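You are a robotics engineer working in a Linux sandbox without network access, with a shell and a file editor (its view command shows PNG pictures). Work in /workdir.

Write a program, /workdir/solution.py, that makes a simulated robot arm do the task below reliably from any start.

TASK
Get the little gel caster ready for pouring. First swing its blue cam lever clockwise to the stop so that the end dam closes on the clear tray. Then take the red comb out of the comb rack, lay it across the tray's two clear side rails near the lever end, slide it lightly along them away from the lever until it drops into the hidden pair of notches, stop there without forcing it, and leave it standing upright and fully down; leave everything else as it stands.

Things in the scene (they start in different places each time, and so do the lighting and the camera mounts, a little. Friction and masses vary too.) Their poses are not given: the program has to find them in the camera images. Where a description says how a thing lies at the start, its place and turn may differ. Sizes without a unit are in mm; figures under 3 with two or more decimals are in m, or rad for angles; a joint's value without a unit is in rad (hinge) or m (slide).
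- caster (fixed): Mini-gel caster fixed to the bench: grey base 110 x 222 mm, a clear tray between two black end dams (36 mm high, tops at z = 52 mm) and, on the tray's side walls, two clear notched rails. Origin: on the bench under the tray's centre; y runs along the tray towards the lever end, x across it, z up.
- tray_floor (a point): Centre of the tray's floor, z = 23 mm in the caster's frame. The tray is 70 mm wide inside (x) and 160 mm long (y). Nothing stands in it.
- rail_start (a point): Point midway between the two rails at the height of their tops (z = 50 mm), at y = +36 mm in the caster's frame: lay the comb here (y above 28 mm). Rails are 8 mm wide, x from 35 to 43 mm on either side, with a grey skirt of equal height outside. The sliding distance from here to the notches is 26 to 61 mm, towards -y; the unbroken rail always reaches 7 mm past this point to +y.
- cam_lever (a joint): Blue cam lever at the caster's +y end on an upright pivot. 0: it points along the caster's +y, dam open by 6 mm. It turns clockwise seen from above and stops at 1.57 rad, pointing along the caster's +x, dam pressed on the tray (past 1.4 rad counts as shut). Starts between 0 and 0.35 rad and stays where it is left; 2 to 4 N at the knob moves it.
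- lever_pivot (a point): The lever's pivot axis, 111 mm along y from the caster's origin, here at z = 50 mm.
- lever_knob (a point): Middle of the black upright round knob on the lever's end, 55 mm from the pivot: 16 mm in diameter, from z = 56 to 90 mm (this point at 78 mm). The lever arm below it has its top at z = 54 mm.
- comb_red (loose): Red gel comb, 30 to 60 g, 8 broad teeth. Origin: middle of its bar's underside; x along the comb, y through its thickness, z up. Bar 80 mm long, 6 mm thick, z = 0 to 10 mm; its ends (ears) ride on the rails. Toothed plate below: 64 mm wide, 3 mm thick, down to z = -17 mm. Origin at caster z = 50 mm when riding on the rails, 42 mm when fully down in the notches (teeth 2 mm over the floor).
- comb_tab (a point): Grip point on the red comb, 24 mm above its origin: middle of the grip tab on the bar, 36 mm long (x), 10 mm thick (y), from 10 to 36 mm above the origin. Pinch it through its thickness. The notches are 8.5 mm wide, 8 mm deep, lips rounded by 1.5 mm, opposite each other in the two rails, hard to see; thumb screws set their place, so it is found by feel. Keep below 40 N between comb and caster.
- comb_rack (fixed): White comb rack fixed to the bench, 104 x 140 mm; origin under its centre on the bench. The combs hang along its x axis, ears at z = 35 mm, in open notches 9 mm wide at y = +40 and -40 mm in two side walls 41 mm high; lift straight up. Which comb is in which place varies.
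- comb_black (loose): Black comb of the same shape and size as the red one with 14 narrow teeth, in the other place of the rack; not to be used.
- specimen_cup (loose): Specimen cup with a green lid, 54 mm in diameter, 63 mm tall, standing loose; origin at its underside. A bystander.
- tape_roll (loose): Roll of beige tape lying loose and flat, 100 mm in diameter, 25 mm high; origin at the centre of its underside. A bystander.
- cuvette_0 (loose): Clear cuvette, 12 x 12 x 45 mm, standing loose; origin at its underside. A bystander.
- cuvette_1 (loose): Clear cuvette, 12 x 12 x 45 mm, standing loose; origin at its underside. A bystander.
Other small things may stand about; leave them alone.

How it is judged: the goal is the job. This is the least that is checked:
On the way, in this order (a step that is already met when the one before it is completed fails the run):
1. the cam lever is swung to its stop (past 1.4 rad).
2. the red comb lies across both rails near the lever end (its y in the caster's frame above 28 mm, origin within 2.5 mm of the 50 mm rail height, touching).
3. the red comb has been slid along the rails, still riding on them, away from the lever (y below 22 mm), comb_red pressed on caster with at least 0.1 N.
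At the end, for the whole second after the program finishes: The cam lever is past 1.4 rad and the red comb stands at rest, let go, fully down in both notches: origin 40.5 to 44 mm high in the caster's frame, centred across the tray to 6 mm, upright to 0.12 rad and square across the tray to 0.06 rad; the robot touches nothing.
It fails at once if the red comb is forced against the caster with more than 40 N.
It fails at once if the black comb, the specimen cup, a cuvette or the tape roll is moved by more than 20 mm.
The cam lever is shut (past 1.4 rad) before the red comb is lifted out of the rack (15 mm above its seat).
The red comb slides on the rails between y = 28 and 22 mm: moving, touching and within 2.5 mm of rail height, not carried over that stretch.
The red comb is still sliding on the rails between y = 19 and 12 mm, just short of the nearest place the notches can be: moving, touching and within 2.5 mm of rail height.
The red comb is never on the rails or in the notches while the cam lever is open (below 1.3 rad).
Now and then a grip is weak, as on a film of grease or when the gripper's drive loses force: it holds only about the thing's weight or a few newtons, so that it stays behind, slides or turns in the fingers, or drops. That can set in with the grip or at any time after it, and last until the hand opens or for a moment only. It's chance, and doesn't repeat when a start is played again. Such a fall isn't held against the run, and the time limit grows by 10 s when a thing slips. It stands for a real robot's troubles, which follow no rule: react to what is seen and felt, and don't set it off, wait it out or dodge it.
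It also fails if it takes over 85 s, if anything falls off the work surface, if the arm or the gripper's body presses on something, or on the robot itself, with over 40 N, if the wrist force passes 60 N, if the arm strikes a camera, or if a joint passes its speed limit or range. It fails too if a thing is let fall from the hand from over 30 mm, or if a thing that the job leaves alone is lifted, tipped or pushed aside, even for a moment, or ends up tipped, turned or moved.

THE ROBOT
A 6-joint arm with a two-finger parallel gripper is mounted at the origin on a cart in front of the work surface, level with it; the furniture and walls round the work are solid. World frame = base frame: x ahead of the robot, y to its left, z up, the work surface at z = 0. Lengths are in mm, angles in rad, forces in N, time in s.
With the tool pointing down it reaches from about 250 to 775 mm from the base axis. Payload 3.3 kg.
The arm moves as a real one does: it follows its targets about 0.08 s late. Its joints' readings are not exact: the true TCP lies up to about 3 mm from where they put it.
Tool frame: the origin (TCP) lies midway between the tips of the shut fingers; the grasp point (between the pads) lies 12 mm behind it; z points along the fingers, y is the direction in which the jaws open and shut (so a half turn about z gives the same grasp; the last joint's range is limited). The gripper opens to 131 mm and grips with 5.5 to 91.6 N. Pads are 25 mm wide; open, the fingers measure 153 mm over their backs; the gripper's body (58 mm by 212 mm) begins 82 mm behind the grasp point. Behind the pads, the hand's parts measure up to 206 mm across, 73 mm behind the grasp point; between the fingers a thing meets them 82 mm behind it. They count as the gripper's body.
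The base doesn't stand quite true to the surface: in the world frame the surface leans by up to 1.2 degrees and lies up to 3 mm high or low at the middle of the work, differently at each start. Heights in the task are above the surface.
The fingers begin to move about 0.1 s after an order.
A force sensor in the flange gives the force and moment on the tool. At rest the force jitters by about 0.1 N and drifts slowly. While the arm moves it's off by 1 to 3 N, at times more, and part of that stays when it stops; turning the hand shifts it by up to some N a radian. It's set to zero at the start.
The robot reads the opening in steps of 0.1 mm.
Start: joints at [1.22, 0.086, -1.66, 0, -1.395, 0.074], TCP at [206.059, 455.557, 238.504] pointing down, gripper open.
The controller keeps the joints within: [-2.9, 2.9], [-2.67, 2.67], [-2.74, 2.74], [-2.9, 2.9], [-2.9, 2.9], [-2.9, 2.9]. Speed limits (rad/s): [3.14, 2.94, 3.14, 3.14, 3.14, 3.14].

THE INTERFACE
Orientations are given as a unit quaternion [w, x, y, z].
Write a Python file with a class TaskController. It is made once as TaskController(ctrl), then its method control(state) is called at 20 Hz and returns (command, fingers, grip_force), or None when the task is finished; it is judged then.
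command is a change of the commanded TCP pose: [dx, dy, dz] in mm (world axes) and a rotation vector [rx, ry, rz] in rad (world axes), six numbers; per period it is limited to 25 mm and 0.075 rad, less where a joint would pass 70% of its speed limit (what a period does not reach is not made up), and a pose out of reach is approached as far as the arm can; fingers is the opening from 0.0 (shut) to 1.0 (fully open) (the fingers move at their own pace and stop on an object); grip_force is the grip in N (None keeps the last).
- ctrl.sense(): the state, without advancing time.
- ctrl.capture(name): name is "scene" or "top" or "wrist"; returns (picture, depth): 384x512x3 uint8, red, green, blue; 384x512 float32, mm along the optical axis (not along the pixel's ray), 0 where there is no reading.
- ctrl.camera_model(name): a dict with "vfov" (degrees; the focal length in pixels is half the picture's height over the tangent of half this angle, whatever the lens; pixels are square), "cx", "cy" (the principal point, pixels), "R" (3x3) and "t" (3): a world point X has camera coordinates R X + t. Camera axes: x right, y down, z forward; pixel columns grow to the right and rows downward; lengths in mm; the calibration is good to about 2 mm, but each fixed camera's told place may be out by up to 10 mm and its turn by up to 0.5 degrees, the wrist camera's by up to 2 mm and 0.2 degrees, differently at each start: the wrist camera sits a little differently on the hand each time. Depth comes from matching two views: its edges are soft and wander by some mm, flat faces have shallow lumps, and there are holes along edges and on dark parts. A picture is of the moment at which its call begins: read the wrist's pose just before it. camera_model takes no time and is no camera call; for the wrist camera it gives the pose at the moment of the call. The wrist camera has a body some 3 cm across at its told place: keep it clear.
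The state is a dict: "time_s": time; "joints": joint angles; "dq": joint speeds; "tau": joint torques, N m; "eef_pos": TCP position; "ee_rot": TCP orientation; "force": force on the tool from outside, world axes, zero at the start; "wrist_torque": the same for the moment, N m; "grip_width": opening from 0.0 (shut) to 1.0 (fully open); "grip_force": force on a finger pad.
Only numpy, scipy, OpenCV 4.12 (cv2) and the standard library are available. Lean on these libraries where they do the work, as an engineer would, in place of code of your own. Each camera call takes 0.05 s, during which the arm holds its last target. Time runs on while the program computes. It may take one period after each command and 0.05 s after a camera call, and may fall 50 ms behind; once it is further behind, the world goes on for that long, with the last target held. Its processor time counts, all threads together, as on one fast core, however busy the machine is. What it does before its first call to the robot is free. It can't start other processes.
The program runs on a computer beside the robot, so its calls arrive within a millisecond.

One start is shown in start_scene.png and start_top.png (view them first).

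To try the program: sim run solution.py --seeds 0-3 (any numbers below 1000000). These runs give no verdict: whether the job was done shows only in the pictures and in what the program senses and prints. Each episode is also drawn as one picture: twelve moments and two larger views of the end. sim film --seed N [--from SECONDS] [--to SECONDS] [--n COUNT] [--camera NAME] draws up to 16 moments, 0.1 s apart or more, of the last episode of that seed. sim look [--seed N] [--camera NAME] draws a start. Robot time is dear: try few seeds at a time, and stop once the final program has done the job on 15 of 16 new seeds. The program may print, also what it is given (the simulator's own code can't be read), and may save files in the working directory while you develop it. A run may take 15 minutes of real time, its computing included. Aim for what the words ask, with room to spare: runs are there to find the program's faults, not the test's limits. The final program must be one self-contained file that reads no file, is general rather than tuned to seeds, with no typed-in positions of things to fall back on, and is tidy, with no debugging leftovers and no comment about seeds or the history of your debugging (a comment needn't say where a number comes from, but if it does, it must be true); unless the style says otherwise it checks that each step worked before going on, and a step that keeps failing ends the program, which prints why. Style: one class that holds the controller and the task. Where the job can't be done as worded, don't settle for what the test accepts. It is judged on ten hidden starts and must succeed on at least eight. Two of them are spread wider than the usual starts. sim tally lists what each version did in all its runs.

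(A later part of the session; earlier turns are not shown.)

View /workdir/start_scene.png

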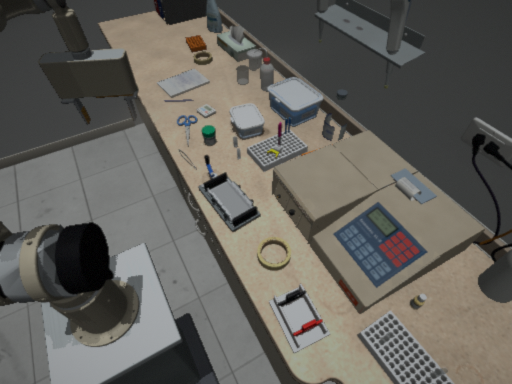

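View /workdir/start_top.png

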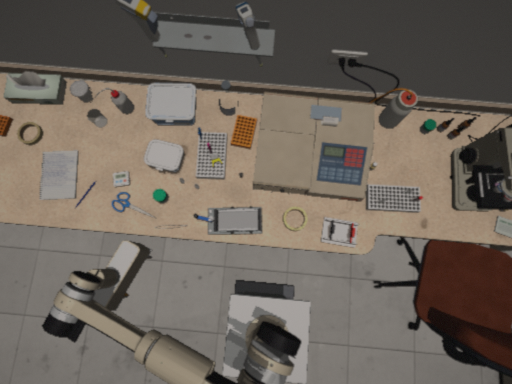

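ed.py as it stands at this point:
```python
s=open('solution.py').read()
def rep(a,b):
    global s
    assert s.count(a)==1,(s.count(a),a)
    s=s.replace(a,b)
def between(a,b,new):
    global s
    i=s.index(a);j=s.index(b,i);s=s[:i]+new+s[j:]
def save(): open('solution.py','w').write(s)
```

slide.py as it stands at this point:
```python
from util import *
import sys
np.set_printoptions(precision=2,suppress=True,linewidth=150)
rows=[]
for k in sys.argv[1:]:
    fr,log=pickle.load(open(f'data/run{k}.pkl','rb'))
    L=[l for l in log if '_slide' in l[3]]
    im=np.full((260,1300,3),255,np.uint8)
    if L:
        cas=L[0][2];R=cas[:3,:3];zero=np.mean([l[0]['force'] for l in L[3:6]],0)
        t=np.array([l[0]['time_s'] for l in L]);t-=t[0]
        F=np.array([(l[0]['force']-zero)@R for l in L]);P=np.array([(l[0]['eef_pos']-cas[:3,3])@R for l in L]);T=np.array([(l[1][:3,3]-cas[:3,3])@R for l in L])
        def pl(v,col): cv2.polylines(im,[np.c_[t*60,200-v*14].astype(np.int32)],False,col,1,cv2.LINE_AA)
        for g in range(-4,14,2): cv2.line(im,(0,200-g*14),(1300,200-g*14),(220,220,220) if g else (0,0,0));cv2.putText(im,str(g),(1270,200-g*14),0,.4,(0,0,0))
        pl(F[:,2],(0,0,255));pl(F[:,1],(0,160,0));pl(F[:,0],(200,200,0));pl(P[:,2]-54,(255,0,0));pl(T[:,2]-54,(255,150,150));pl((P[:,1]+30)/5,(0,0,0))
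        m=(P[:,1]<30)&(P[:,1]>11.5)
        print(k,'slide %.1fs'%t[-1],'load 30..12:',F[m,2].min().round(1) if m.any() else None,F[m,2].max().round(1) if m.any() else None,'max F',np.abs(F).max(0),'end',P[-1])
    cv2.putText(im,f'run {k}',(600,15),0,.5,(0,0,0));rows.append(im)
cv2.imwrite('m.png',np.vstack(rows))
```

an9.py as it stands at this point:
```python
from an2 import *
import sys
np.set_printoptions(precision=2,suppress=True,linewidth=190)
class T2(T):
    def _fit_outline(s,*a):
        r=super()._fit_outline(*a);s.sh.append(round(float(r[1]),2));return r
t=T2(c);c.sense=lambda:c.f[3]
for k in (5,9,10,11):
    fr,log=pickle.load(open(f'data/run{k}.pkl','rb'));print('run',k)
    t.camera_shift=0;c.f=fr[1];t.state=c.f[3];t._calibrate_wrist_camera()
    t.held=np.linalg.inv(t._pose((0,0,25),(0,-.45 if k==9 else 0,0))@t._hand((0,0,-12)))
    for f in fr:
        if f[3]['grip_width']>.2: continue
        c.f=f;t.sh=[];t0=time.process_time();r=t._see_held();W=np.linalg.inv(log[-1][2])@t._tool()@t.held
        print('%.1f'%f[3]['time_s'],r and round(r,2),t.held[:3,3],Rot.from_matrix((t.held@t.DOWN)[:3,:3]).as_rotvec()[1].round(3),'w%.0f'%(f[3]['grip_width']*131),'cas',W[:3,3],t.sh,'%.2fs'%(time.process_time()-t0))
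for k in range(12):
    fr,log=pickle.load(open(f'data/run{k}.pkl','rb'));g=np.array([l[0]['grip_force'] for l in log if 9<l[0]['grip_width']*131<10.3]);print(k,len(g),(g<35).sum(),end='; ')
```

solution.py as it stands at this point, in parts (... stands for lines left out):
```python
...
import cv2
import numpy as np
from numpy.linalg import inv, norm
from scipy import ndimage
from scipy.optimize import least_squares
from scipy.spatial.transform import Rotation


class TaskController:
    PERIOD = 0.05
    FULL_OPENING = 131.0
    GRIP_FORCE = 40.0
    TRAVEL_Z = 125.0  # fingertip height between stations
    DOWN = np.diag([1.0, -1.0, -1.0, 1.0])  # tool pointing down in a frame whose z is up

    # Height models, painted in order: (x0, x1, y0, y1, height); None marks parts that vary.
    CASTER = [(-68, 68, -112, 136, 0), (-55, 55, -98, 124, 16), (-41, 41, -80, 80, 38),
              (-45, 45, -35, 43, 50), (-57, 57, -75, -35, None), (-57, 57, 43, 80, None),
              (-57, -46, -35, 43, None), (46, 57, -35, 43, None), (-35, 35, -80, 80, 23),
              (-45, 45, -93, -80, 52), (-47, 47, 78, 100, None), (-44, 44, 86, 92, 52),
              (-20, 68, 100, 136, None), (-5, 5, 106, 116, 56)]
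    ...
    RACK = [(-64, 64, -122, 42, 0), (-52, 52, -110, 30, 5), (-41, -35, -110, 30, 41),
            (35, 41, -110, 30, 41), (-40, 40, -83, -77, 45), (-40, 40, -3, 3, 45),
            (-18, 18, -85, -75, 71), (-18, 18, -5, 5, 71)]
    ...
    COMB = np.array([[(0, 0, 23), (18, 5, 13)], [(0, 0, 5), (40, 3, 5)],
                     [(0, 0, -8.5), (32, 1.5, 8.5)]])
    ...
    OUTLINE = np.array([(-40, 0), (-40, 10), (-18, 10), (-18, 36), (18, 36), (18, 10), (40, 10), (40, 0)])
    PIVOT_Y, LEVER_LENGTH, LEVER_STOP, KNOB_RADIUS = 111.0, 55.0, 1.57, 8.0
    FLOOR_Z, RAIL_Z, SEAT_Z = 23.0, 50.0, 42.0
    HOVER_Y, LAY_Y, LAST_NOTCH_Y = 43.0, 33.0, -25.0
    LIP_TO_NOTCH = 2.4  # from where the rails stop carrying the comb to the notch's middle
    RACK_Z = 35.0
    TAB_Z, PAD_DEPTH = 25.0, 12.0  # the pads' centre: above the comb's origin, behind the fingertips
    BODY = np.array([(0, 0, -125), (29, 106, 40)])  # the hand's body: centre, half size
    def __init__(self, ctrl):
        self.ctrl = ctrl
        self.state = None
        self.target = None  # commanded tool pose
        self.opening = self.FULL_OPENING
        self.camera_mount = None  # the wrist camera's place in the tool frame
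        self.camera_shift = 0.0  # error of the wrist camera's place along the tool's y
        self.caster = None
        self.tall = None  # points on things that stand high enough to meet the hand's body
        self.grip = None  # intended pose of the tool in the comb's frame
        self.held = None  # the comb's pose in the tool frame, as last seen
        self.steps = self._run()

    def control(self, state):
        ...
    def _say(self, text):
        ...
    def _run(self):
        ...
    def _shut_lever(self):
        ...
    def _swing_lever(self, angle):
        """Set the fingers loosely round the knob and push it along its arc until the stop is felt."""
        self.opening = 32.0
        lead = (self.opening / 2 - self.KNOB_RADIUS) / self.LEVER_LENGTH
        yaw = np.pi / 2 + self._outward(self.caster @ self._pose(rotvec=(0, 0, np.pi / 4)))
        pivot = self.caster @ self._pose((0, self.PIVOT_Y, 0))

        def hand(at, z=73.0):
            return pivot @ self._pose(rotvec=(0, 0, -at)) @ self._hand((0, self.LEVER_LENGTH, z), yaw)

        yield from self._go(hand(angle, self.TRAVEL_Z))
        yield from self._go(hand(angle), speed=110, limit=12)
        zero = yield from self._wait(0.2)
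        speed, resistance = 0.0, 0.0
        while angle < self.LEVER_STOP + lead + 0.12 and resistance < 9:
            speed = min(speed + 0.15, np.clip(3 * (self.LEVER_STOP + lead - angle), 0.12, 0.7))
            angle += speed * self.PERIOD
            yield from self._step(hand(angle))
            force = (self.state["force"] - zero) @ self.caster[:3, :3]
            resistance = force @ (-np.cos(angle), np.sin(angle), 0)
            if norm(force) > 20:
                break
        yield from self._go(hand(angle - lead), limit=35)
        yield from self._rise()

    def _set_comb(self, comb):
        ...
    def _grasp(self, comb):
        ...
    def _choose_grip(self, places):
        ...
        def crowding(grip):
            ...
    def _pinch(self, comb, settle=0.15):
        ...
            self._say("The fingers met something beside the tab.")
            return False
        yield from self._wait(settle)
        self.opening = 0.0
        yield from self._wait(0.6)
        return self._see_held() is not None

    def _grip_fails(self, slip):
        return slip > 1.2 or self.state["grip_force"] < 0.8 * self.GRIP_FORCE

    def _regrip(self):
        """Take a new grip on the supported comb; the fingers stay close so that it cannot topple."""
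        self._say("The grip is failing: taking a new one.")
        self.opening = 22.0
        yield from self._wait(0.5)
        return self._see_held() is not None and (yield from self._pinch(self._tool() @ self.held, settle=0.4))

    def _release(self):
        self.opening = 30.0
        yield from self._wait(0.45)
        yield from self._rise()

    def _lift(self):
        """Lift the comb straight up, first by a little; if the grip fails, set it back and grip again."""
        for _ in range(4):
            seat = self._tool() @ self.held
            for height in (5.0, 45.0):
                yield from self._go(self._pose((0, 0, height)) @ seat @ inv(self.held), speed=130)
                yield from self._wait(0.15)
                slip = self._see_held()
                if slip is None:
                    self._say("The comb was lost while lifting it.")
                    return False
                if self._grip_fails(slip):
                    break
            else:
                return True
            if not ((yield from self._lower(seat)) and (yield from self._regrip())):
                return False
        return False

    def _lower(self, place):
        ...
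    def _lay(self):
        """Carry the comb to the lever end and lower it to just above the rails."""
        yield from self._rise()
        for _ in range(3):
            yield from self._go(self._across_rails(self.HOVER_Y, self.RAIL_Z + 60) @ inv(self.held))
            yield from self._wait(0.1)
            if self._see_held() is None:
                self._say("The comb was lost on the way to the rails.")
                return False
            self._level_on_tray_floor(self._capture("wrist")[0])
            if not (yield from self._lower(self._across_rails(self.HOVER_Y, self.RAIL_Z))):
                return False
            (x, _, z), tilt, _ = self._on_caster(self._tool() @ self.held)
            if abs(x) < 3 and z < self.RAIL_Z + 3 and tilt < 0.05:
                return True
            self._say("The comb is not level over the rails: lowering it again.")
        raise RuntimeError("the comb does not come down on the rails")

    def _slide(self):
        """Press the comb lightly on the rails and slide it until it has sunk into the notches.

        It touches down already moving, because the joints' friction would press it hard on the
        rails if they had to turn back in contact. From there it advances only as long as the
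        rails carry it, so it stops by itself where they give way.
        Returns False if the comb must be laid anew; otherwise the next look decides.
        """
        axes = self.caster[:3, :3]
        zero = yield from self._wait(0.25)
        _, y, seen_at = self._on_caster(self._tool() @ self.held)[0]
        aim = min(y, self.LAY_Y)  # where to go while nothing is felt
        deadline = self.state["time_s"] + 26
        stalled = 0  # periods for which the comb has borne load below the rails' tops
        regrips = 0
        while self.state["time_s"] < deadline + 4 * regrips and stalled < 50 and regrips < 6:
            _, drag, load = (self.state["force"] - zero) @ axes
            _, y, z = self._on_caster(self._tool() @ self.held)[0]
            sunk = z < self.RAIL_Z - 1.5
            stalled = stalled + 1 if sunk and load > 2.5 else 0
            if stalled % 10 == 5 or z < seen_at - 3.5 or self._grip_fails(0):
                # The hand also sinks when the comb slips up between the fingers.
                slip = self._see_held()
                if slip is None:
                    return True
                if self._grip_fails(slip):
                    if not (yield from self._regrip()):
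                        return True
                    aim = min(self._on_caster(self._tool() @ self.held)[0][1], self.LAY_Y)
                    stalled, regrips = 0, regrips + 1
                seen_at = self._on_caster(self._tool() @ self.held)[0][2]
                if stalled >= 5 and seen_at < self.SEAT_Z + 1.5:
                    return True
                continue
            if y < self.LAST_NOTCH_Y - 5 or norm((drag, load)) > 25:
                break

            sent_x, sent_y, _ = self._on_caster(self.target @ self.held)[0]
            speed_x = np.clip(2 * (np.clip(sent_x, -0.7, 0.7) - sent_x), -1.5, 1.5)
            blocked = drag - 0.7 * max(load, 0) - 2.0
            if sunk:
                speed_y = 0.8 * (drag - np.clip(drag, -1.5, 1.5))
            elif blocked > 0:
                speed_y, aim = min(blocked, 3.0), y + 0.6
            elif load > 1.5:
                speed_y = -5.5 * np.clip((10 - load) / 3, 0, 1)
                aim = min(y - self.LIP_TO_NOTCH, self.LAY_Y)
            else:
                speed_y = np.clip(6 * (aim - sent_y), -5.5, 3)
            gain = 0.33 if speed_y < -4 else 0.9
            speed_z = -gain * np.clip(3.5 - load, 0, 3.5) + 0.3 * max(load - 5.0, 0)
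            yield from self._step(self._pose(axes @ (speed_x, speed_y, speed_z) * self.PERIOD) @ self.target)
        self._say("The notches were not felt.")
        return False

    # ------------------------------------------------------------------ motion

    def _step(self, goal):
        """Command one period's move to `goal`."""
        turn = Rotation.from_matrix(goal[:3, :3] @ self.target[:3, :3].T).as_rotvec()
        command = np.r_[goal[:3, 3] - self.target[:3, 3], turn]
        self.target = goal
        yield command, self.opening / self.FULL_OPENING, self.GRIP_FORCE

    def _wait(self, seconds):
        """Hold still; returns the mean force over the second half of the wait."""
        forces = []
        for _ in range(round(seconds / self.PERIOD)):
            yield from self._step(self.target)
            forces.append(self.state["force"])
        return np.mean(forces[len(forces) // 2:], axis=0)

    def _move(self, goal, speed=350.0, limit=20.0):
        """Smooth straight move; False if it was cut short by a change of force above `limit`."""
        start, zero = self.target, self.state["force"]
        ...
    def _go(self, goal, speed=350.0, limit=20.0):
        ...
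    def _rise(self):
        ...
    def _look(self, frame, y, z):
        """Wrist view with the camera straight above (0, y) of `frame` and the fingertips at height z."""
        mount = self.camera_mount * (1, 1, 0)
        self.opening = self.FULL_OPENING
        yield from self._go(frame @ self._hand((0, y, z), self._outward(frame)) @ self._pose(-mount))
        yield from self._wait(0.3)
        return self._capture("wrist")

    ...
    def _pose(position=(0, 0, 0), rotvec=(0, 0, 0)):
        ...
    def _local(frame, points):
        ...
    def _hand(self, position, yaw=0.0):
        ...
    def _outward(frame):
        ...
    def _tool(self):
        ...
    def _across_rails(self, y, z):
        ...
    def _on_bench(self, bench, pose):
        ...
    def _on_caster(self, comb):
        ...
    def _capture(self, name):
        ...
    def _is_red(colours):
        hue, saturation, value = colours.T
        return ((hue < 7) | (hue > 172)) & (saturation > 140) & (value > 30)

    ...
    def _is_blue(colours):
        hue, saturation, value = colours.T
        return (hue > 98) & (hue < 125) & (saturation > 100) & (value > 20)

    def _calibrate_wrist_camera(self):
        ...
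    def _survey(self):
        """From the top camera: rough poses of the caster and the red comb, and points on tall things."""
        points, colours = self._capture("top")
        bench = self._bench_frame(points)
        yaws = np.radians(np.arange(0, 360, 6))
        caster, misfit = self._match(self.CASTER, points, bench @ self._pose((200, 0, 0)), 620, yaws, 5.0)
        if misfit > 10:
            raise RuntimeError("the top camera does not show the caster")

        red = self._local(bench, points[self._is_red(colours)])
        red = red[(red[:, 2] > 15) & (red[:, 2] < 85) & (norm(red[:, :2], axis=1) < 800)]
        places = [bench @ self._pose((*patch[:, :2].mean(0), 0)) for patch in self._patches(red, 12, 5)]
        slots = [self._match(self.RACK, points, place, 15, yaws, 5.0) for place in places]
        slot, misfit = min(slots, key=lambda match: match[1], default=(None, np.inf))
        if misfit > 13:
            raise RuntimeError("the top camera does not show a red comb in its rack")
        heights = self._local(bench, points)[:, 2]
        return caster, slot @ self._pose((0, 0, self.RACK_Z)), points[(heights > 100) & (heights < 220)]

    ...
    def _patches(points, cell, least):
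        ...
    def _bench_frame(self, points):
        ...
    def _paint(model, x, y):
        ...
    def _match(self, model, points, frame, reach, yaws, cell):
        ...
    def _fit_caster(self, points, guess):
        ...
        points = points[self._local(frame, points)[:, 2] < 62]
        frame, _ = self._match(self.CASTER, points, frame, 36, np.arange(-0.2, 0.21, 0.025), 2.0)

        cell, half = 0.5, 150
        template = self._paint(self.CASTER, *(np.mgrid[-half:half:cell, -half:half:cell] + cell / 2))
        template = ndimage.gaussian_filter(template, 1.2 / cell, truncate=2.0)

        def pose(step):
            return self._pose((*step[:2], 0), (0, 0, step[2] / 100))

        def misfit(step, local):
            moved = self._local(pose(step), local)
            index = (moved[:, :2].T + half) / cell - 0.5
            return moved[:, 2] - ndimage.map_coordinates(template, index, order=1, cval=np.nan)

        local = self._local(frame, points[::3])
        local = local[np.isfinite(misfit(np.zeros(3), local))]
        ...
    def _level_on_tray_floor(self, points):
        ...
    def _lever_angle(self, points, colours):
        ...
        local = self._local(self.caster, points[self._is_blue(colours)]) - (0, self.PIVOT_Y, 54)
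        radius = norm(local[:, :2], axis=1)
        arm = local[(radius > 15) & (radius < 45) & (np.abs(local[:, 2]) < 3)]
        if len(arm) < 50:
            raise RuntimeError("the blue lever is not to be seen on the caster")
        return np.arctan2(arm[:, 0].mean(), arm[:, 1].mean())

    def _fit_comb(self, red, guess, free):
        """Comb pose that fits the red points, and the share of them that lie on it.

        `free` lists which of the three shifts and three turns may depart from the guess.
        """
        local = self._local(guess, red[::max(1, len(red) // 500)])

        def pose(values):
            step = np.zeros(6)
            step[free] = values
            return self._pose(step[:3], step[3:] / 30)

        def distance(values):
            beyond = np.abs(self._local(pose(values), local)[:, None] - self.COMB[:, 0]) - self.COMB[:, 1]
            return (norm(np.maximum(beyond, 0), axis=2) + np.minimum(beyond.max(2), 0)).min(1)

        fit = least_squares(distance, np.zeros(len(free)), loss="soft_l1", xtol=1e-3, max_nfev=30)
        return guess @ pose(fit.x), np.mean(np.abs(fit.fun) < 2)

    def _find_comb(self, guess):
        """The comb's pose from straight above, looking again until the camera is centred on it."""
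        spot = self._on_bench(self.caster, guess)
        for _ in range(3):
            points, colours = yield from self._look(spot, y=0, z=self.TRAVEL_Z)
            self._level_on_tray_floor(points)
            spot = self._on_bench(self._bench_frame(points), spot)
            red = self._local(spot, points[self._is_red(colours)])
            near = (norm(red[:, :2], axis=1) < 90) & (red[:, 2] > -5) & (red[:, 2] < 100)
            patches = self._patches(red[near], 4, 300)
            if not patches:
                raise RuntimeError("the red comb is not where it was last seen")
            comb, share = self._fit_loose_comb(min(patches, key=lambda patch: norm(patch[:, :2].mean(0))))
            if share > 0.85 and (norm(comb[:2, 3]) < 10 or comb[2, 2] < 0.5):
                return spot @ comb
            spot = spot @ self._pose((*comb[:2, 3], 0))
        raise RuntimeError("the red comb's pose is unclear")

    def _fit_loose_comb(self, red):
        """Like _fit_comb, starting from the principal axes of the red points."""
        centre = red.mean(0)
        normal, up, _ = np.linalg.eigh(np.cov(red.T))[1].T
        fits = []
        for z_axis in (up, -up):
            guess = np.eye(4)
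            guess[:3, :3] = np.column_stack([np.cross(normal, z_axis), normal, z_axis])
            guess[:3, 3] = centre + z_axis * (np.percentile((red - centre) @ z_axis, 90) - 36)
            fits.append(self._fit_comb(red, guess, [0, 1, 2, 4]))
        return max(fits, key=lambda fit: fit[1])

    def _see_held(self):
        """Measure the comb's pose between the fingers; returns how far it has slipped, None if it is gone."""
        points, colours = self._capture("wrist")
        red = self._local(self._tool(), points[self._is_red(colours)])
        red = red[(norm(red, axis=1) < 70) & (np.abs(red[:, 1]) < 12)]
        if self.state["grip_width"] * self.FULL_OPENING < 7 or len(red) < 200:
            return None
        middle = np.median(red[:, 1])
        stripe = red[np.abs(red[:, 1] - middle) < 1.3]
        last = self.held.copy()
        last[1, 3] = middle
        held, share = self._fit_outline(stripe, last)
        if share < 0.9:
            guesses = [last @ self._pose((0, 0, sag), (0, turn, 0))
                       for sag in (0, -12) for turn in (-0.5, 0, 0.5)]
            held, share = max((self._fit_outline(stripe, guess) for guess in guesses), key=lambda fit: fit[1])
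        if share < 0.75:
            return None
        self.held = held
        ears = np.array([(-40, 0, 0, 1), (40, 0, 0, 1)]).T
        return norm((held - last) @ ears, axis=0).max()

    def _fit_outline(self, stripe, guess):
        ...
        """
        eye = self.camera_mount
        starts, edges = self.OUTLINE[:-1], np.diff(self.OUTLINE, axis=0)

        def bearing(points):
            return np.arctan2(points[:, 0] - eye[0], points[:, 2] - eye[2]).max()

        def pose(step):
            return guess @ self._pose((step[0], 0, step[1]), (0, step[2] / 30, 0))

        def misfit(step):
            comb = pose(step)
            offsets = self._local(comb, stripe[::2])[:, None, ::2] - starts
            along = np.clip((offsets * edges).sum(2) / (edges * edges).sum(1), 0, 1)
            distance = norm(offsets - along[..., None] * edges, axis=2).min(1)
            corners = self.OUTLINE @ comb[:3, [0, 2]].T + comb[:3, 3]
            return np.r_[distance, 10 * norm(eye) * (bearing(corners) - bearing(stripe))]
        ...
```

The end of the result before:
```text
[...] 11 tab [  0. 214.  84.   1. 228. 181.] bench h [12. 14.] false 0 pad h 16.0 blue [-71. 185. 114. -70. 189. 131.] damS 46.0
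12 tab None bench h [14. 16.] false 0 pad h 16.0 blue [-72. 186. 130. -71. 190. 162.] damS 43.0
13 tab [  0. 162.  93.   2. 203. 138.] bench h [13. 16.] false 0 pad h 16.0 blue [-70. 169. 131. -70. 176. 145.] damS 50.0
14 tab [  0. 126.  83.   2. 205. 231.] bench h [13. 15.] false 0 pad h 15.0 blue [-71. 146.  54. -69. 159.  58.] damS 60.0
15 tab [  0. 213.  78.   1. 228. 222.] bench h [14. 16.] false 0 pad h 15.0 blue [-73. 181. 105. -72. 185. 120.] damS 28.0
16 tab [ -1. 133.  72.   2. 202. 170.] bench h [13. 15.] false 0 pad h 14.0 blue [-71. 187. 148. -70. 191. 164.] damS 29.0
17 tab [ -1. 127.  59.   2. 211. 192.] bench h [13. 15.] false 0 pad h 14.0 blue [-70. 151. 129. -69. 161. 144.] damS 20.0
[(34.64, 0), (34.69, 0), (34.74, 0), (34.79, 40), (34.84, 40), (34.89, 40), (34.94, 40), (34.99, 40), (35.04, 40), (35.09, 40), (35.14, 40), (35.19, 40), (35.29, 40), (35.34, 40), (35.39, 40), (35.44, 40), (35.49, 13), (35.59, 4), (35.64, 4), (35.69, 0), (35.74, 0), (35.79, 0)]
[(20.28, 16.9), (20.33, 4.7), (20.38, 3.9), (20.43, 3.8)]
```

```bash
cd /workdir; python3 - <<'E'
from ed import *
rep("(saturation > 140) & (value > 30)","(saturation > 85) & (value > 25)")
rep("(saturation > 100) & (value > 20)","(saturation > 90) & (value > 20)")
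rep("    GRIP_FORCE = 40.0\n","    GRIP_FORCE, FULL_FORCE = 40.0, 90.0\n    JOINT_SPEED_LIMITS = np.array([3.14, 2.94, 3.14, 3.14, 3.14, 3.14])\n")
rep("        self.opening = self.FULL_OPENING\n        self.camera_mount","        self.opening = self.FULL_OPENING\n        self.squeeze = self.GRIP_FORCE\n        self.camera_mount")
between("    def _step","    def _wait",'''    def _step(self, goal):
        """Command one period's move to `goal`; squeeze harder if the pads' force sags."""
        turn = Rotation.from_matrix(goal[:3, :3] @ self.target[:3, :3].T).as_rotvec()
        command = np.r_[goal[:3, 3] - self.target[:3, 3], turn]
        self.target = goal
        pad_force = self.state["grip_force"]
        yield command, self.opening / self.FULL_OPENING, self.squeeze
        if self.opening > 0:
            self.squeeze = self.GRIP_FORCE
        elif self.state["grip_force"] < pad_force - 5:
            self.squeeze = self.FULL_FORCE

''')
between("    def _move","    def _rise",'''    def _move(self, goal, speed=400.0, limit=20.0):
        """Smooth straight move; False if it was cut short by a change of force above `limit`."""
        start, zero = self.target, self.state["force"]
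        shift = goal[:3, 3] - start[:3, 3]
        turn = Rotation.from_matrix(goal[:3, :3] @ start[:3, :3].T).as_rotvec()
        duration = max(1.5 * norm(shift) / speed, 1.3 * norm(turn), np.sqrt(norm(shift) / 200), self.PERIOD)
        progress, pace = 0.0, 1.0
        while progress < 1:
            # Ease off well before the controller would clip a joint's speed.
            busiest = np.max(np.abs(self.state["dq"]) / self.JOINT_SPEED_LIMITS)
            pace = np.clip(pace * (0.9 if busiest > 0.45 else 1.03), 0.3, 1)
            progress = min(progress + pace * self.PERIOD / duration, 1)
            share = progress ** 2 * (3 - 2 * progress)
            pose = self._pose(rotvec=share * turn) @ start
            pose[:3, 3] = start[:3, 3] + share * shift
            yield from self._step(pose)
            if norm(self.state["force"] - zero) > limit:
                yield from self._step(self._tool())
                return False
        return True

    def _go(self, goal, speed=400.0, limit=20.0):
        """Move through free space and make sure that the hand arrives."""
        for _ in range(3):
            if not (yield from self._move(goal, speed, limit)):
                raise RuntimeError("the hand met something on its way")
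            for _ in range(14):
                error = inv(goal) @ self._tool()
                if norm(error[:3, 3]) < 3 and Rotation.from_matrix(error[:3, :3]).magnitude() < 0.012:
                    return
                yield from self._step(goal)
            self.target = self._tool()  # the controller has dropped a part of the move
        raise RuntimeError("the arm does not reach the pose it is sent to")

''')
rep('''            for height in (5.0, 45.0):
                yield from self._go(self._pose((0, 0, height)) @ seat @ inv(self.held), speed=130)
''','''            for height in (5.0, 75.0):
                free = yield from self._move(self._pose((0, 0, height)) @ seat @ inv(self.held), speed=180)
''')
rep('''                if self._grip_fails(slip):
                    break
''','''                if not free or self._grip_fails(slip):
                    break
''')
rep("        yield from self._rise()\n        for _ in range(3):\n            yield from self._go(self._across","        for _ in range(3):\n            yield from self._go(self._across")
rep("        zero = yield from self._wait(0.25)\n","        zero = yield from self._wait(0.3)\n")
rep("yield from self._go(hand(angle - lead), limit=35)","yield from self._move(hand(angle - lead), limit=35)")
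rep('''            sent_x, sent_y, _ = self._on_caster(self.target @ self.held)[0]
            speed_x = np.clip(2 * (np.clip(sent_x, -0.7, 0.7) - sent_x), -1.5, 1.5)
''','''            speed_x = np.clip(np.clip(x, -0.8, 0.8) - x, -1.5, 1.5)
''')
rep("            _, y, z = self._on_caster(self._tool() @ self.held)[0]\n            sunk","            x, y, z = self._on_caster(self._tool() @ self.held)[0]\n            sunk")
rep("                speed_y = np.clip(6 * (aim - sent_y), -5.5, 3)","                sent_y = self._on_caster(self.target @ self.held)[0][1]\n                speed_y = np.clip(6 * (aim - sent_y), -5.5, 3)")
save()
E
sed -i 's/for k in (5,9,10,11)/for k in (14,16,17)/; /^for k in range(12)/,$d' an9.py; python3 an9.py | cut -c1-100
```

```text
run 14
14.5 1.06 [-0.95 -0.29 12.67] -0.003 w10 cas [ -88.92 -361.55   37.27] [0.99] 0.15s
14.9 0.31 [-1.2  -0.3  12.64] -0.007 w10 cas [ -89.93 -360.85   41.24] [0.99] 0.10s
15.6 0.09 [-1.16 -0.25 12.63] -0.009 w10 cas [ -87.19 -361.85   84.48] [0.98] 0.10s
18.0 0.14 [-1.06 -0.27 12.62] -0.007 w10 cas [  0.15  43.65 110.55] [1.0] 0.10s
18.0 0.23 [-1.26 -0.28 12.56] -0.008 w10 cas [ -0.08  43.49 110.56] [0.99] 0.09s
18.7 0.18 [-1.09 -0.27 12.6 ] -0.008 w10 cas [-0.06 43.2  70.77] [0.99] 0.11s
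19.4 0.29 [-1.29 -0.27 12.55] -0.013 w10 cas [ 0.08 43.21 57.17] [0.99] 0.11s
20.1 0.12 [-1.29 -0.27 12.59] -0.01 w10 cas [ 1.34 43.1  51.47] [0.99] 0.10s
30.0 0.25 [-1.08 -0.26 12.62] -0.008 w10 cas [ 1.98 -4.44 47.93] [0.99] 0.11s
31.0 0.3 [-1.35 -0.26 12.63] -0.011 w10 cas [ 1.41 -4.5  44.33] [0.99] 0.11s
31.9 0.05 [-1.3  -0.27 12.65] -0.01 w10 cas [ 1.5  -4.46 42.5 ] [0.98] 0.11s
run 16
14.9 1.46 [-1.43 -0.43 12.77] 0.001 w10 cas [  24.24 -431.93   36.62] [0.98] 0.14s
15.3 0.16 [-1.36 -0.41 12.73] -0.001 w10 cas [  23.22 -431.31   40.16] [0.98] 0.13s
16.0 0.34 [-1.43 -0.4  12.8 ] 0.005 w10 cas [  24.9  -432.42   83.82] [0.98] 0.11s
18.6 0.21 [-1.49 -0.39 12.74] 0.002 w10 cas [  0.08  42.94 111.16] [0.98] 0.13s
18.6 0.15 [-1.51 -0.41 12.74] -0.002 w10 cas [ -0.05  42.87 110.97] [0.99] 0.11s
19.3 0.34 [-1.47 -0.4  12.79] 0.005 w10 cas [-0.78 42.55 70.95] [1.0] 0.11s
19.9 0.31 [-1.15 -0.4  12.8 ] 0.005 w10 cas [-0.01 43.95 57.42] [0.98] 0.11s
20.6 0.18 [-1.32 -0.4  12.81] 0.004 w10 cas [ 0.35 43.13 51.87] [1.0] 0.11s
33.9 0.16 [-1.44 -0.41 12.7 ] 0.004 w10 cas [  0.66 -22.34  48.35] [1.0] 0.11s
34.9 0.22 [-1.42 -0.39 12.78] 0.0 w10 cas [  0.32 -22.54  44.75] [0.99] 0.10s
35.9 0.36 [-1.23 -0.41 12.72] 0.006 w10 cas [  0.61 -22.49  42.66] [0.99] 0.11s
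run 17
15.2 1.05 [-0.85 -0.48 12.73] -0.009 w10 cas [  58.22 -471.24   38.21] [1.0] 0.10s
15.7 3.8 [-0.31 -0.47 16.42] -0.007 w10 cas [  58.13 -470.55   38.28] [0.99] 0.11s
16.2 1.89 [-1.12 -0.99 17.93] -0.012 w22 cas [  57.78 -470.43   38.26] [0.98] 0.11s
17.4 4.45 [-0.34 -0.48 13.91] -0.003 w10 cas [  57.79 -470.01   38.22] [1.0] 0.11s
17.9 0.1 [-0.25 -0.48 13.94] -0.002 w10 cas [  57.01 -469.96   40.52] [1.0] 0.10s
18.6 0.23 [-0.46 -0.48 13.98] -0.001 w10 cas [  57.61 -469.6    84.74] [0.99] 0.10s
21.4 0.16 [-0.31 -0.46 13.93] -0.001 w10 cas [ -0.23  43.72 110.62] [1.0] 0.11s
21.4 0.17 [-0.42 -0.45 13.95] -0.004 w10 cas [ -0.45  43.65 110.39] [0.98] 0.10s
22.1 0.18 [-0.48 -0.46 13.9 ] -0.007 w10 cas [-0.4  42.47 71.09] [0.98] 0.09s
22.8 0.21 [-0.42 -0.47 13.89] -0.002 w10 cas [ 0.97 42.9  57.51] [0.99] 0.10s
23.4 0.17 [-0.3  -0.47 13.95] -0.0 w10 cas [ 0.56 43.2  51.48] [0.99] 0.10s
35.9 0.14 [-0.3  -0.46 13.91] -0.003 w10 cas [  1.28 -17.83  47.71] [0.99] 0.10s
37.0 0.3 [-0.49 -0.45 13.77] -0.005 w10 cas [  0.89 -17.9   44.22] [0.99] 0.10s
37.8 0.27 [-0.34 -0.46 13.94] -0.004 w10 cas [  1.13 -17.9   42.78] [1.0] 0.09s
```

```bash
cd /workdir; python3 - <<'E'
from ed import *
rep('''    def _release(self):
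''','''    def _release(self):
        aloft = self._on_caster(self._tool() @ self.held)[0][2] > self.RAIL_Z + 15
        if aloft and self.opening == 0 and self._tab_between_fingers():
            raise RuntimeError("the comb's pose in the fingers is unclear, and it is too high to let go")
''')
rep('''    def _grip_fails''','''    def _tab_between_fingers(self):
        return self.state["grip_width"] * self.FULL_OPENING > 7

    def _grip_fails''')
rep('''if self.state["grip_width"] * self.FULL_OPENING < 7 or len(red) < 200''','''if not self._tab_between_fingers() or len(red) < 200''')
rep("misfit > 10:","misfit > 12:");rep("misfit > 13:","misfit > 16:")
rep('''    def _fit_comb(self, red, guess, free):
        """Comb pose that fits the red points, and the share of them that lie on it.

        `free` lists which of the three shifts and three turns may depart from the guess.
        """
''','''    def _fit_comb(self, red, guess):
        """Shift the comb, and turn it in its own plane, until it fits the red points.

        Returns the pose and the share of the points that lie on its surface.
        """
''')
rep('''        def pose(values):
            step = np.zeros(6)
            step[free] = values
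            return self._pose(step[:3], step[3:] / 30)

        def distance(values):
            beyond = np.abs(self._local(pose(values), local)''','''        def pose(step):
            return self._pose(step[:3], (0, step[3] / 30, 0))

        def distance(step):
            beyond = np.abs(self._local(pose(step), local)''')
rep("np.zeros(len(free))","np.zeros(4)");rep("self._fit_comb(red, guess, [0, 1, 2, 4])","self._fit_comb(red, guess)")
save()
E
mk(){ (cat solution.py devtail.py; echo "LEAN=$2; FAULTS=$3"; cat inject.py) > $1; }
mk injA.py 0.45 "('slide',)"; sim run injA.py --seeds 12; python3 slide.py 18; sed -n 1,330p solution.py
```

```text
seed 12: ran (42.12 s, 0.52 s of it while the program computed)
  peaks (forces smoothed over 0.04 s; joint_speed as a share of its limit): {'wrist_N': 11.16, 'joint_speed': 0.52}
  printed:
    [ 10.4 s] Lever shut at 1.57 rad.
       held 16.1 1.95 [-11.525  -0.05    8.954] -0.459 w 9.8 gf 40
       held 16.5 0.71 [-10.999  -0.05    9.392] -0.461 w 9.8 gf 40
       held 17.3 0.81 [-11.58   -0.039   9.087] -0.45 w 9.8 gf 40
       held 20.6 0.6 [-11.016  -0.022   9.311] -0.454 w 9.8 gf 40
       INJECT slide 25.9167
       held 26.1 0.68 [-10.911  -0.215   9.013] -0.464 w 10.3 gf 0
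    [ 26.1 s] The grip is failing: taking a new one.
       held 26.6 0.89 [-10.285  -0.522   8.634] -0.459 w 22.0 gf 0
       held 27.8 0.61 [-11.28   -0.027  10.741] -0.454 w 9.8 gf 40
       held 37.0 0.61 [-10.734  -0.032  11.01 ] -0.456 w 9.8 gf 40
       held 38.2 0.69 [-11.333  -0.044  10.8  ] -0.451 w 9.8 gf 40
    [ 40.8 s] Done: comb at x 0.6, y -15.8, z 42.0, tilt 0.004, skew 0.001.
    saved run 18
seed 12 drawn, picture: /workdir/pics/film_21_12.png
1 run
18 slide 16.7s load 30..12: -0.5 10.4 max F [ 2.44  2.02 10.41] end [  5.33 -16.77  56.96]
"""Shut a gel caster's cam lever, then slide the red comb along its rails into the notches.

Lengths are in mm, angles in rad, forces in N. Poses are 4x4 matrices in the robot's base frame.
The steps of the task are generators that yield one command per control period.
"""
import cv2
import numpy as np
from numpy.linalg import inv, norm
from scipy import ndimage
from scipy.optimize import least_squares
from scipy.spatial.transform import Rotation


class TaskController:
    PERIOD = 0.05
    FULL_OPENING = 131.0
    GRIP_FORCE, FULL_FORCE = 40.0, 90.0
    JOINT_SPEED_LIMITS = np.array([3.14, 2.94, 3.14, 3.14, 3.14, 3.14])
    TRAVEL_Z = 125.0  # fingertip height between stations
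    DOWN = np.diag([1.0, -1.0, -1.0, 1.0])  # tool pointing down in a frame whose z is up

    # Height models, painted in order: (x0, x1, y0, y1, height); None marks parts that vary.
    CASTER = [(-68, 68, -112, 136, 0), (-55, 55, -98, 124, 16), (-41, 41, -80, 80, 38),
              (-45, 45, -35, 43, 50), (-57, 57, -75, -35, None), (-57, 57, 43, 80, None),
              (-57, -46, -35, 43, None), (46, 57, -35, 43, None), (-35, 35, -80, 80, 23),
              (-45, 45, -93, -80, 52), (-47, 47, 78, 100, None), (-44, 44, 86, 92, 52),
              (-20, 68, 100, 136, None), (-5, 5, 106, 116, 56)]
    # The rack with both combs, about the place of one of them.
    RACK = [(-64, 64, -122, 42, 0), (-52, 52, -110, 30, 5), (-41, -35, -110, 30, 41),
            (35, 41, -110, 30, 41), (-40, 40, -83, -77, 45), (-40, 40, -3, 3, 45),
            (-18, 18, -85, -75, 71), (-18, 18, -5, 5, 71)]
    # The comb's tab, bar and toothed plate: (centre, half size) in the comb's frame.
    COMB = np.array([[(0, 0, 23), (18, 5, 13)], [(0, 0, 5), (40, 3, 5)],
                     [(0, 0, -8.5), (32, 1.5, 8.5)]])
    # The comb's upper outline, (x, z) from ear to ear.
    OUTLINE = np.array([(-40, 0), (-40, 10), (-18, 10), (-18, 36), (18, 36), (18, 10), (40, 10), (40, 0)])

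    PIVOT_Y, LEVER_LENGTH, LEVER_STOP, KNOB_RADIUS = 111.0, 55.0, 1.57, 8.0
    FLOOR_Z, RAIL_Z, SEAT_Z = 23.0, 50.0, 42.0
    HOVER_Y, LAY_Y, LAST_NOTCH_Y = 43.0, 33.0, -25.0
    LIP_TO_NOTCH = 2.4  # from where the rails stop carrying the comb to the notch's middle
    RACK_Z = 35.0
    TAB_Z, PAD_DEPTH = 25.0, 12.0  # the pads' centre: above the comb's origin, behind the fingertips
    BODY = np.array([(0, 0, -125), (29, 106, 40)])  # the hand's body: centre, half size

    def __init__(self, ctrl):
        self.ctrl = ctrl
        self.state = None
        self.target = None  # commanded tool pose
        self.opening = self.FULL_OPENING
        self.squeeze = self.GRIP_FORCE
        self.camera_mount = None  # the wrist camera's place in the tool frame
        self.camera_shift = 0.0  # error of the wrist camera's place along the tool's y
        self.caster = None
        self.tall = None  # points on things that stand high enough to meet the hand's body
        self.grip = None  # intended pose of the tool in the comb's frame
        self.held = None  # the comb's pose in the tool frame, as last seen
        self.steps = self._run()

    def control(self, state):
        self.state = state
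        try:
            return next(self.steps, None)
        except RuntimeError as error:
            self._say(f"Stopped: {error}.")
            return None

    def _say(self, text):
        print(f"[{self.state['time_s']:5.1f} s] {text}")

    # -------------------------------------------------------------------- task

    def _run(self):
        self.target = self._tool()
        rough_caster, slot, tall = self._survey()
        self.caster = rough_caster
        self._calibrate_wrist_camera()
        yield from self._shut_lever()
        top_camera_error = self._pose(self.caster[:3, 3] - rough_caster[:3, 3])
        self.tall = tall + top_camera_error[:3, 3]
        yield from self._set_comb(top_camera_error @ slot)

    def _shut_lever(self):
        for swings in range(4):
            points, colours = yield from self._look(self.caster, y=25, z=140)
            self.caster = self._fit_caster(points, self.caster)
            angle = self._lever_angle(points, colours)
            if swings and angle > self.LEVER_STOP - 0.08:
                self._say(f"Lever shut at {angle:.2f} rad.")
                return
            if swings < 3:
                yield from self._swing_lever(angle)
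        raise RuntimeError(f"the lever stays at {angle:.2f} rad")

    def _swing_lever(self, angle):
        """Set the fingers loosely round the knob and push it along its arc until the stop is felt."""
        self.opening = 32.0
        lead = (self.opening / 2 - self.KNOB_RADIUS) / self.LEVER_LENGTH
        yaw = np.pi / 2 + self._outward(self.caster @ self._pose(rotvec=(0, 0, np.pi / 4)))
        pivot = self.caster @ self._pose((0, self.PIVOT_Y, 0))

        def hand(at, z=73.0):
            return pivot @ self._pose(rotvec=(0, 0, -at)) @ self._hand((0, self.LEVER_LENGTH, z), yaw)

        yield from self._go(hand(angle, self.TRAVEL_Z))
        yield from self._go(hand(angle), speed=110, limit=12)
        zero = yield from self._wait(0.2)
        speed, resistance = 0.0, 0.0
        while angle < self.LEVER_STOP + lead + 0.12 and resistance < 9:
            speed = min(speed + 0.15, np.clip(3 * (self.LEVER_STOP + lead - angle), 0.12, 0.7))
            angle += speed * self.PERIOD
            yield from self._step(hand(angle))
            force = (self.state["force"] - zero) @ self.caster[:3, :3]
            resistance = force @ (-np.cos(angle), np.sin(angle), 0)
            if norm(force) > 20:
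                break
        yield from self._move(hand(angle - lead), limit=35)
        yield from self._rise()

    def _set_comb(self, comb):
        """Look where the comb is and take the job on from there, until it is seen to be seated."""
        laid = False
        for tries_left in reversed(range(6)):
            comb = yield from self._find_comb(comb)
            (x, y, z), tilt, skew = self._on_caster(comb)
            laid = (laid and abs(x) < 4 and self.LAST_NOTCH_Y - 4 < y < self.HOVER_Y + 2
                    and z < self.RAIL_Z + 2 and tilt < 0.08 and skew < 0.045)
            if laid and abs(z - self.SEAT_Z) < 1.2:
                self._say(f"Done: comb at x {x:.1f}, y {y:.1f}, z {z:.1f}, tilt {tilt:.3f}, skew {skew:.3f}.")
                return
            if tilt > 0.5:
                raise RuntimeError("the comb has fallen over and its tab cannot be pinched from above")
            if not tries_left:
                raise RuntimeError("the comb could not be seated")
            if (yield from self._grasp(comb)):
                laid = laid or ((yield from self._lift()) and (yield from self._lay()))
                laid = laid and (yield from self._slide())
            comb = self._tool() @ self.held
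            yield from self._release()

    def _grasp(self, comb):
        comb = comb @ self._pose(rotvec=(0, 0, self._outward(comb)))
        self.grip = self._choose_grip([comb, self._across_rails(self.HOVER_Y, self.RAIL_Z),
                                       self._across_rails(self.LAST_NOTCH_Y, self.SEAT_Z)])
        self.opening = 30.0
        yield from self._go(comb @ self._pose((0, 0, 36)) @ self.grip)
        return (yield from self._pinch(comb))

    def _choose_grip(self, places):
        """Upright, or leaning towards the base if the hand's body needs that to clear tall things."""
        def crowding(grip):
            beyond = [np.abs(self._local(place @ grip, self.tall) - self.BODY[0]) - self.BODY[1]
                      for place in places]
            return max(np.sum(np.max(beyond, axis=2) < 12), 4)  # a few points are only noise

        return min((self._pose((0, 0, self.TAB_Z), (0, -lean, 0)) @ self._hand((0, 0, -self.PAD_DEPTH))
                    for lean in (0, 0.15, 0.3, 0.45)), key=crowding)

    def _pinch(self, comb, settle=0.15):
        self.held = inv(self.grip)
        if not (yield from self._move(comb @ self.grip, speed=70, limit=10)):
            self._say("The fingers met something beside the tab.")
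            return False
        yield from self._wait(settle)
        self.opening = 0.0
        yield from self._wait(0.6)
        return self._see_held() is not None

    def _tab_between_fingers(self):
        return self.state["grip_width"] * self.FULL_OPENING > 7

    def _grip_fails(self, slip):
        return slip > 1.2 or self.state["grip_force"] < 0.8 * self.GRIP_FORCE

    def _regrip(self):
        """Take a new grip on the supported comb; the fingers stay close so that it cannot topple."""
        self._say("The grip is failing: taking a new one.")
        self.opening = 22.0
        yield from self._wait(0.5)
        return self._see_held() is not None and (yield from self._pinch(self._tool() @ self.held, settle=0.4))

    def _release(self):
        aloft = self._on_caster(self._tool() @ self.held)[0][2] > self.RAIL_Z + 15
        if aloft and self.opening == 0 and self._tab_between_fingers():
            raise RuntimeError("the comb's pose in the fingers is unclear, and it is too high to let go")
        self.opening = 30.0
        yield from self._wait(0.45)
        yield from self._rise()

    def _lift(self):
        """Lift the comb straight up, first by a little; if the grip fails, set it back and grip again."""
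        for _ in range(4):
            seat = self._tool() @ self.held
            for height in (5.0, 75.0):
                free = yield from self._move(self._pose((0, 0, height)) @ seat @ inv(self.held), speed=180)
                yield from self._wait(0.15)
                slip = self._see_held()
                if slip is None:
                    self._say("The comb was lost while lifting it.")
                    return False
                if not free or self._grip_fails(slip):
                    break
            else:
                return True
            if not ((yield from self._lower(seat)) and (yield from self._regrip())):
                return False
        return False

    def _lower(self, place):
        """Bring the comb to just above `place`, ever more slowly, allowing for what it slips on the way."""
        for clearance, speed in ((22.0, 150), (7.0, 50), (1.2, 18)):
            if self._local(place, (self._tool() @ self.held)[:3, 3])[2] > clearance + 1.5:
                goal = place @ self._pose((0, 0, clearance)) @ inv(self.held)
                clear = yield from self._move(goal, speed, limit=7)
                yield from self._wait(0.15)
                if self._see_held() is None:
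                    self._say("The comb was lost while lowering it.")
                    return False
                if not clear:
                    break
        return True

    def _lay(self):
        """Carry the comb to the lever end and lower it to just above the rails."""
        for _ in range(3):
            yield from self._go(self._across_rails(self.HOVER_Y, self.RAIL_Z + 60) @ inv(self.held))
            yield from self._wait(0.1)
            if self._see_held() is None:
                self._say("The comb was lost on the way to the rails.")
                return False
            self._level_on_tray_floor(self._capture("wrist")[0])
            if not (yield from self._lower(self._across_rails(self.HOVER_Y, self.RAIL_Z))):
                return False
            (x, _, z), tilt, _ = self._on_caster(self._tool() @ self.held)
            if abs(x) < 3 and z < self.RAIL_Z + 3 and tilt < 0.05:
                return True
            self._say("The comb is not level over the rails: lowering it again.")
        raise RuntimeError("the comb does not come down on the rails")

    def _slide(self):
        """Press the comb lightly on the rails and slide it until it has sunk into the notches.

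        It touches down already moving, because the joints' friction would press it hard on the
        rails if they had to turn back in contact. From there it advances only as long as the
        rails carry it, so it stops by itself where they give way.
        Returns False if the comb must be laid anew; otherwise the next look decides.
        """
        axes = self.caster[:3, :3]
        zero = yield from self._wait(0.3)
        _, y, seen_at = self._on_caster(self._tool() @ self.held)[0]
        aim = min(y, self.LAY_Y)  # where to go while nothing is felt
        deadline = self.state["time_s"] + 26
        stalled = 0  # periods for which the comb has borne load below the rails' tops
        regrips = 0
        while self.state["time_s"] < deadline + 4 * regrips and stalled < 50 and regrips < 6:
            _, drag, load = (self.state["force"] - zero) @ axes
            x, y, z = self._on_caster(self._tool() @ self.held)[0]
            sunk = z < self.RAIL_Z - 1.5
            stalled = stalled + 1 if sunk and load > 2.5 else 0
            if stalled % 10 == 5 or z < seen_at - 3.5 or self._grip_fails(0):
                # The hand also sinks when the comb slips up between the fingers.
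                slip = self._see_held()
                if slip is None:
                    return True
                if self._grip_fails(slip):
                    if not (yield from self._regrip()):
                        return True
                    aim = min(self._on_caster(self._tool() @ self.held)[0][1], self.LAY_Y)
                    stalled, regrips = 0, regrips + 1
                seen_at = self._on_caster(self._tool() @ self.held)[0][2]
                if stalled >= 5 and seen_at < self.SEAT_Z + 1.5:
                    return True
                continue
            if y < self.LAST_NOTCH_Y - 5 or norm((drag, load)) > 25:
                break

            speed_x = np.clip(np.clip(x, -0.8, 0.8) - x, -1.5, 1.5)
            blocked = drag - 0.7 * max(load, 0) - 2.0
            if sunk:
                speed_y = 0.8 * (drag - np.clip(drag, -1.5, 1.5))
            elif blocked > 0:
                speed_y, aim = min(blocked, 3.0), y + 0.6
            elif load > 1.5:
                speed_y = -5.5 * np.clip((10 - load) / 3, 0, 1)
                aim = min(y - self.LIP_TO_NOTCH, self.LAY_Y)
            else:
                sent_y = self._on_caster(self.target @ self.held)[0][1]
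                speed_y = np.clip(6 * (aim - sent_y), -5.5, 3)
            gain = 0.33 if speed_y < -4 else 0.9
            speed_z = -gain * np.clip(3.5 - load, 0, 3.5) + 0.3 * max(load - 5.0, 0)
            yield from self._step(self._pose(axes @ (speed_x, speed_y, speed_z) * self.PERIOD) @ self.target)
        self._say("The notches were not felt.")
        return False

    # ------------------------------------------------------------------ motion

    def _step(self, goal):
        """Command one period's move to `goal`; squeeze harder if the pads' force sags."""
        turn = Rotation.from_matrix(goal[:3, :3] @ self.target[:3, :3].T).as_rotvec()
        command = np.r_[goal[:3, 3] - self.target[:3, 3], turn]
        self.target = goal
        pad_force = self.state["grip_force"]
        yield command, self.opening / self.FULL_OPENING, self.squeeze
        if self.opening > 0:
            self.squeeze = self.GRIP_FORCE
        elif self.state["grip_force"] < pad_force - 5:
            self.squeeze = self.FULL_FORCE

    def _wait(self, seconds):
        """Hold still; returns the mean force over the second half of the wait."""
        forces = []
        for _ in range(round(seconds / self.PERIOD)):
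            yield from self._step(self.target)
            forces.append(self.state["force"])
        return np.mean(forces[len(forces) // 2:], axis=0)

    def _move(self, goal, speed=400.0, limit=20.0):
        """Smooth straight move; False if it was cut short by a change of force above `limit`."""
        start, zero = self.target, self.state["force"]
        shift = goal[:3, 3] - start[:3, 3]
        turn = Rotation.from_matrix(goal[:3, :3] @ start[:3, :3].T).as_rotvec()
        duration = max(1.5 * norm(shift) / speed, 1.3 * norm(turn), np.sqrt(norm(shift) / 200), self.PERIOD)
        progress, pace = 0.0, 1.0
        while progress < 1:
            # Ease off well before the controller would clip a joint's speed.
            busiest = np.max(np.abs(self.state["dq"]) / self.JOINT_SPEED_LIMITS)
            pace = np.clip(pace * (0.9 if busiest > 0.45 else 1.03), 0.3, 1)
            progress = min(progress + pace * self.PERIOD / duration, 1)
            share = progress ** 2 * (3 - 2 * progress)
            pose = self._pose(rotvec=share * turn) @ start
```

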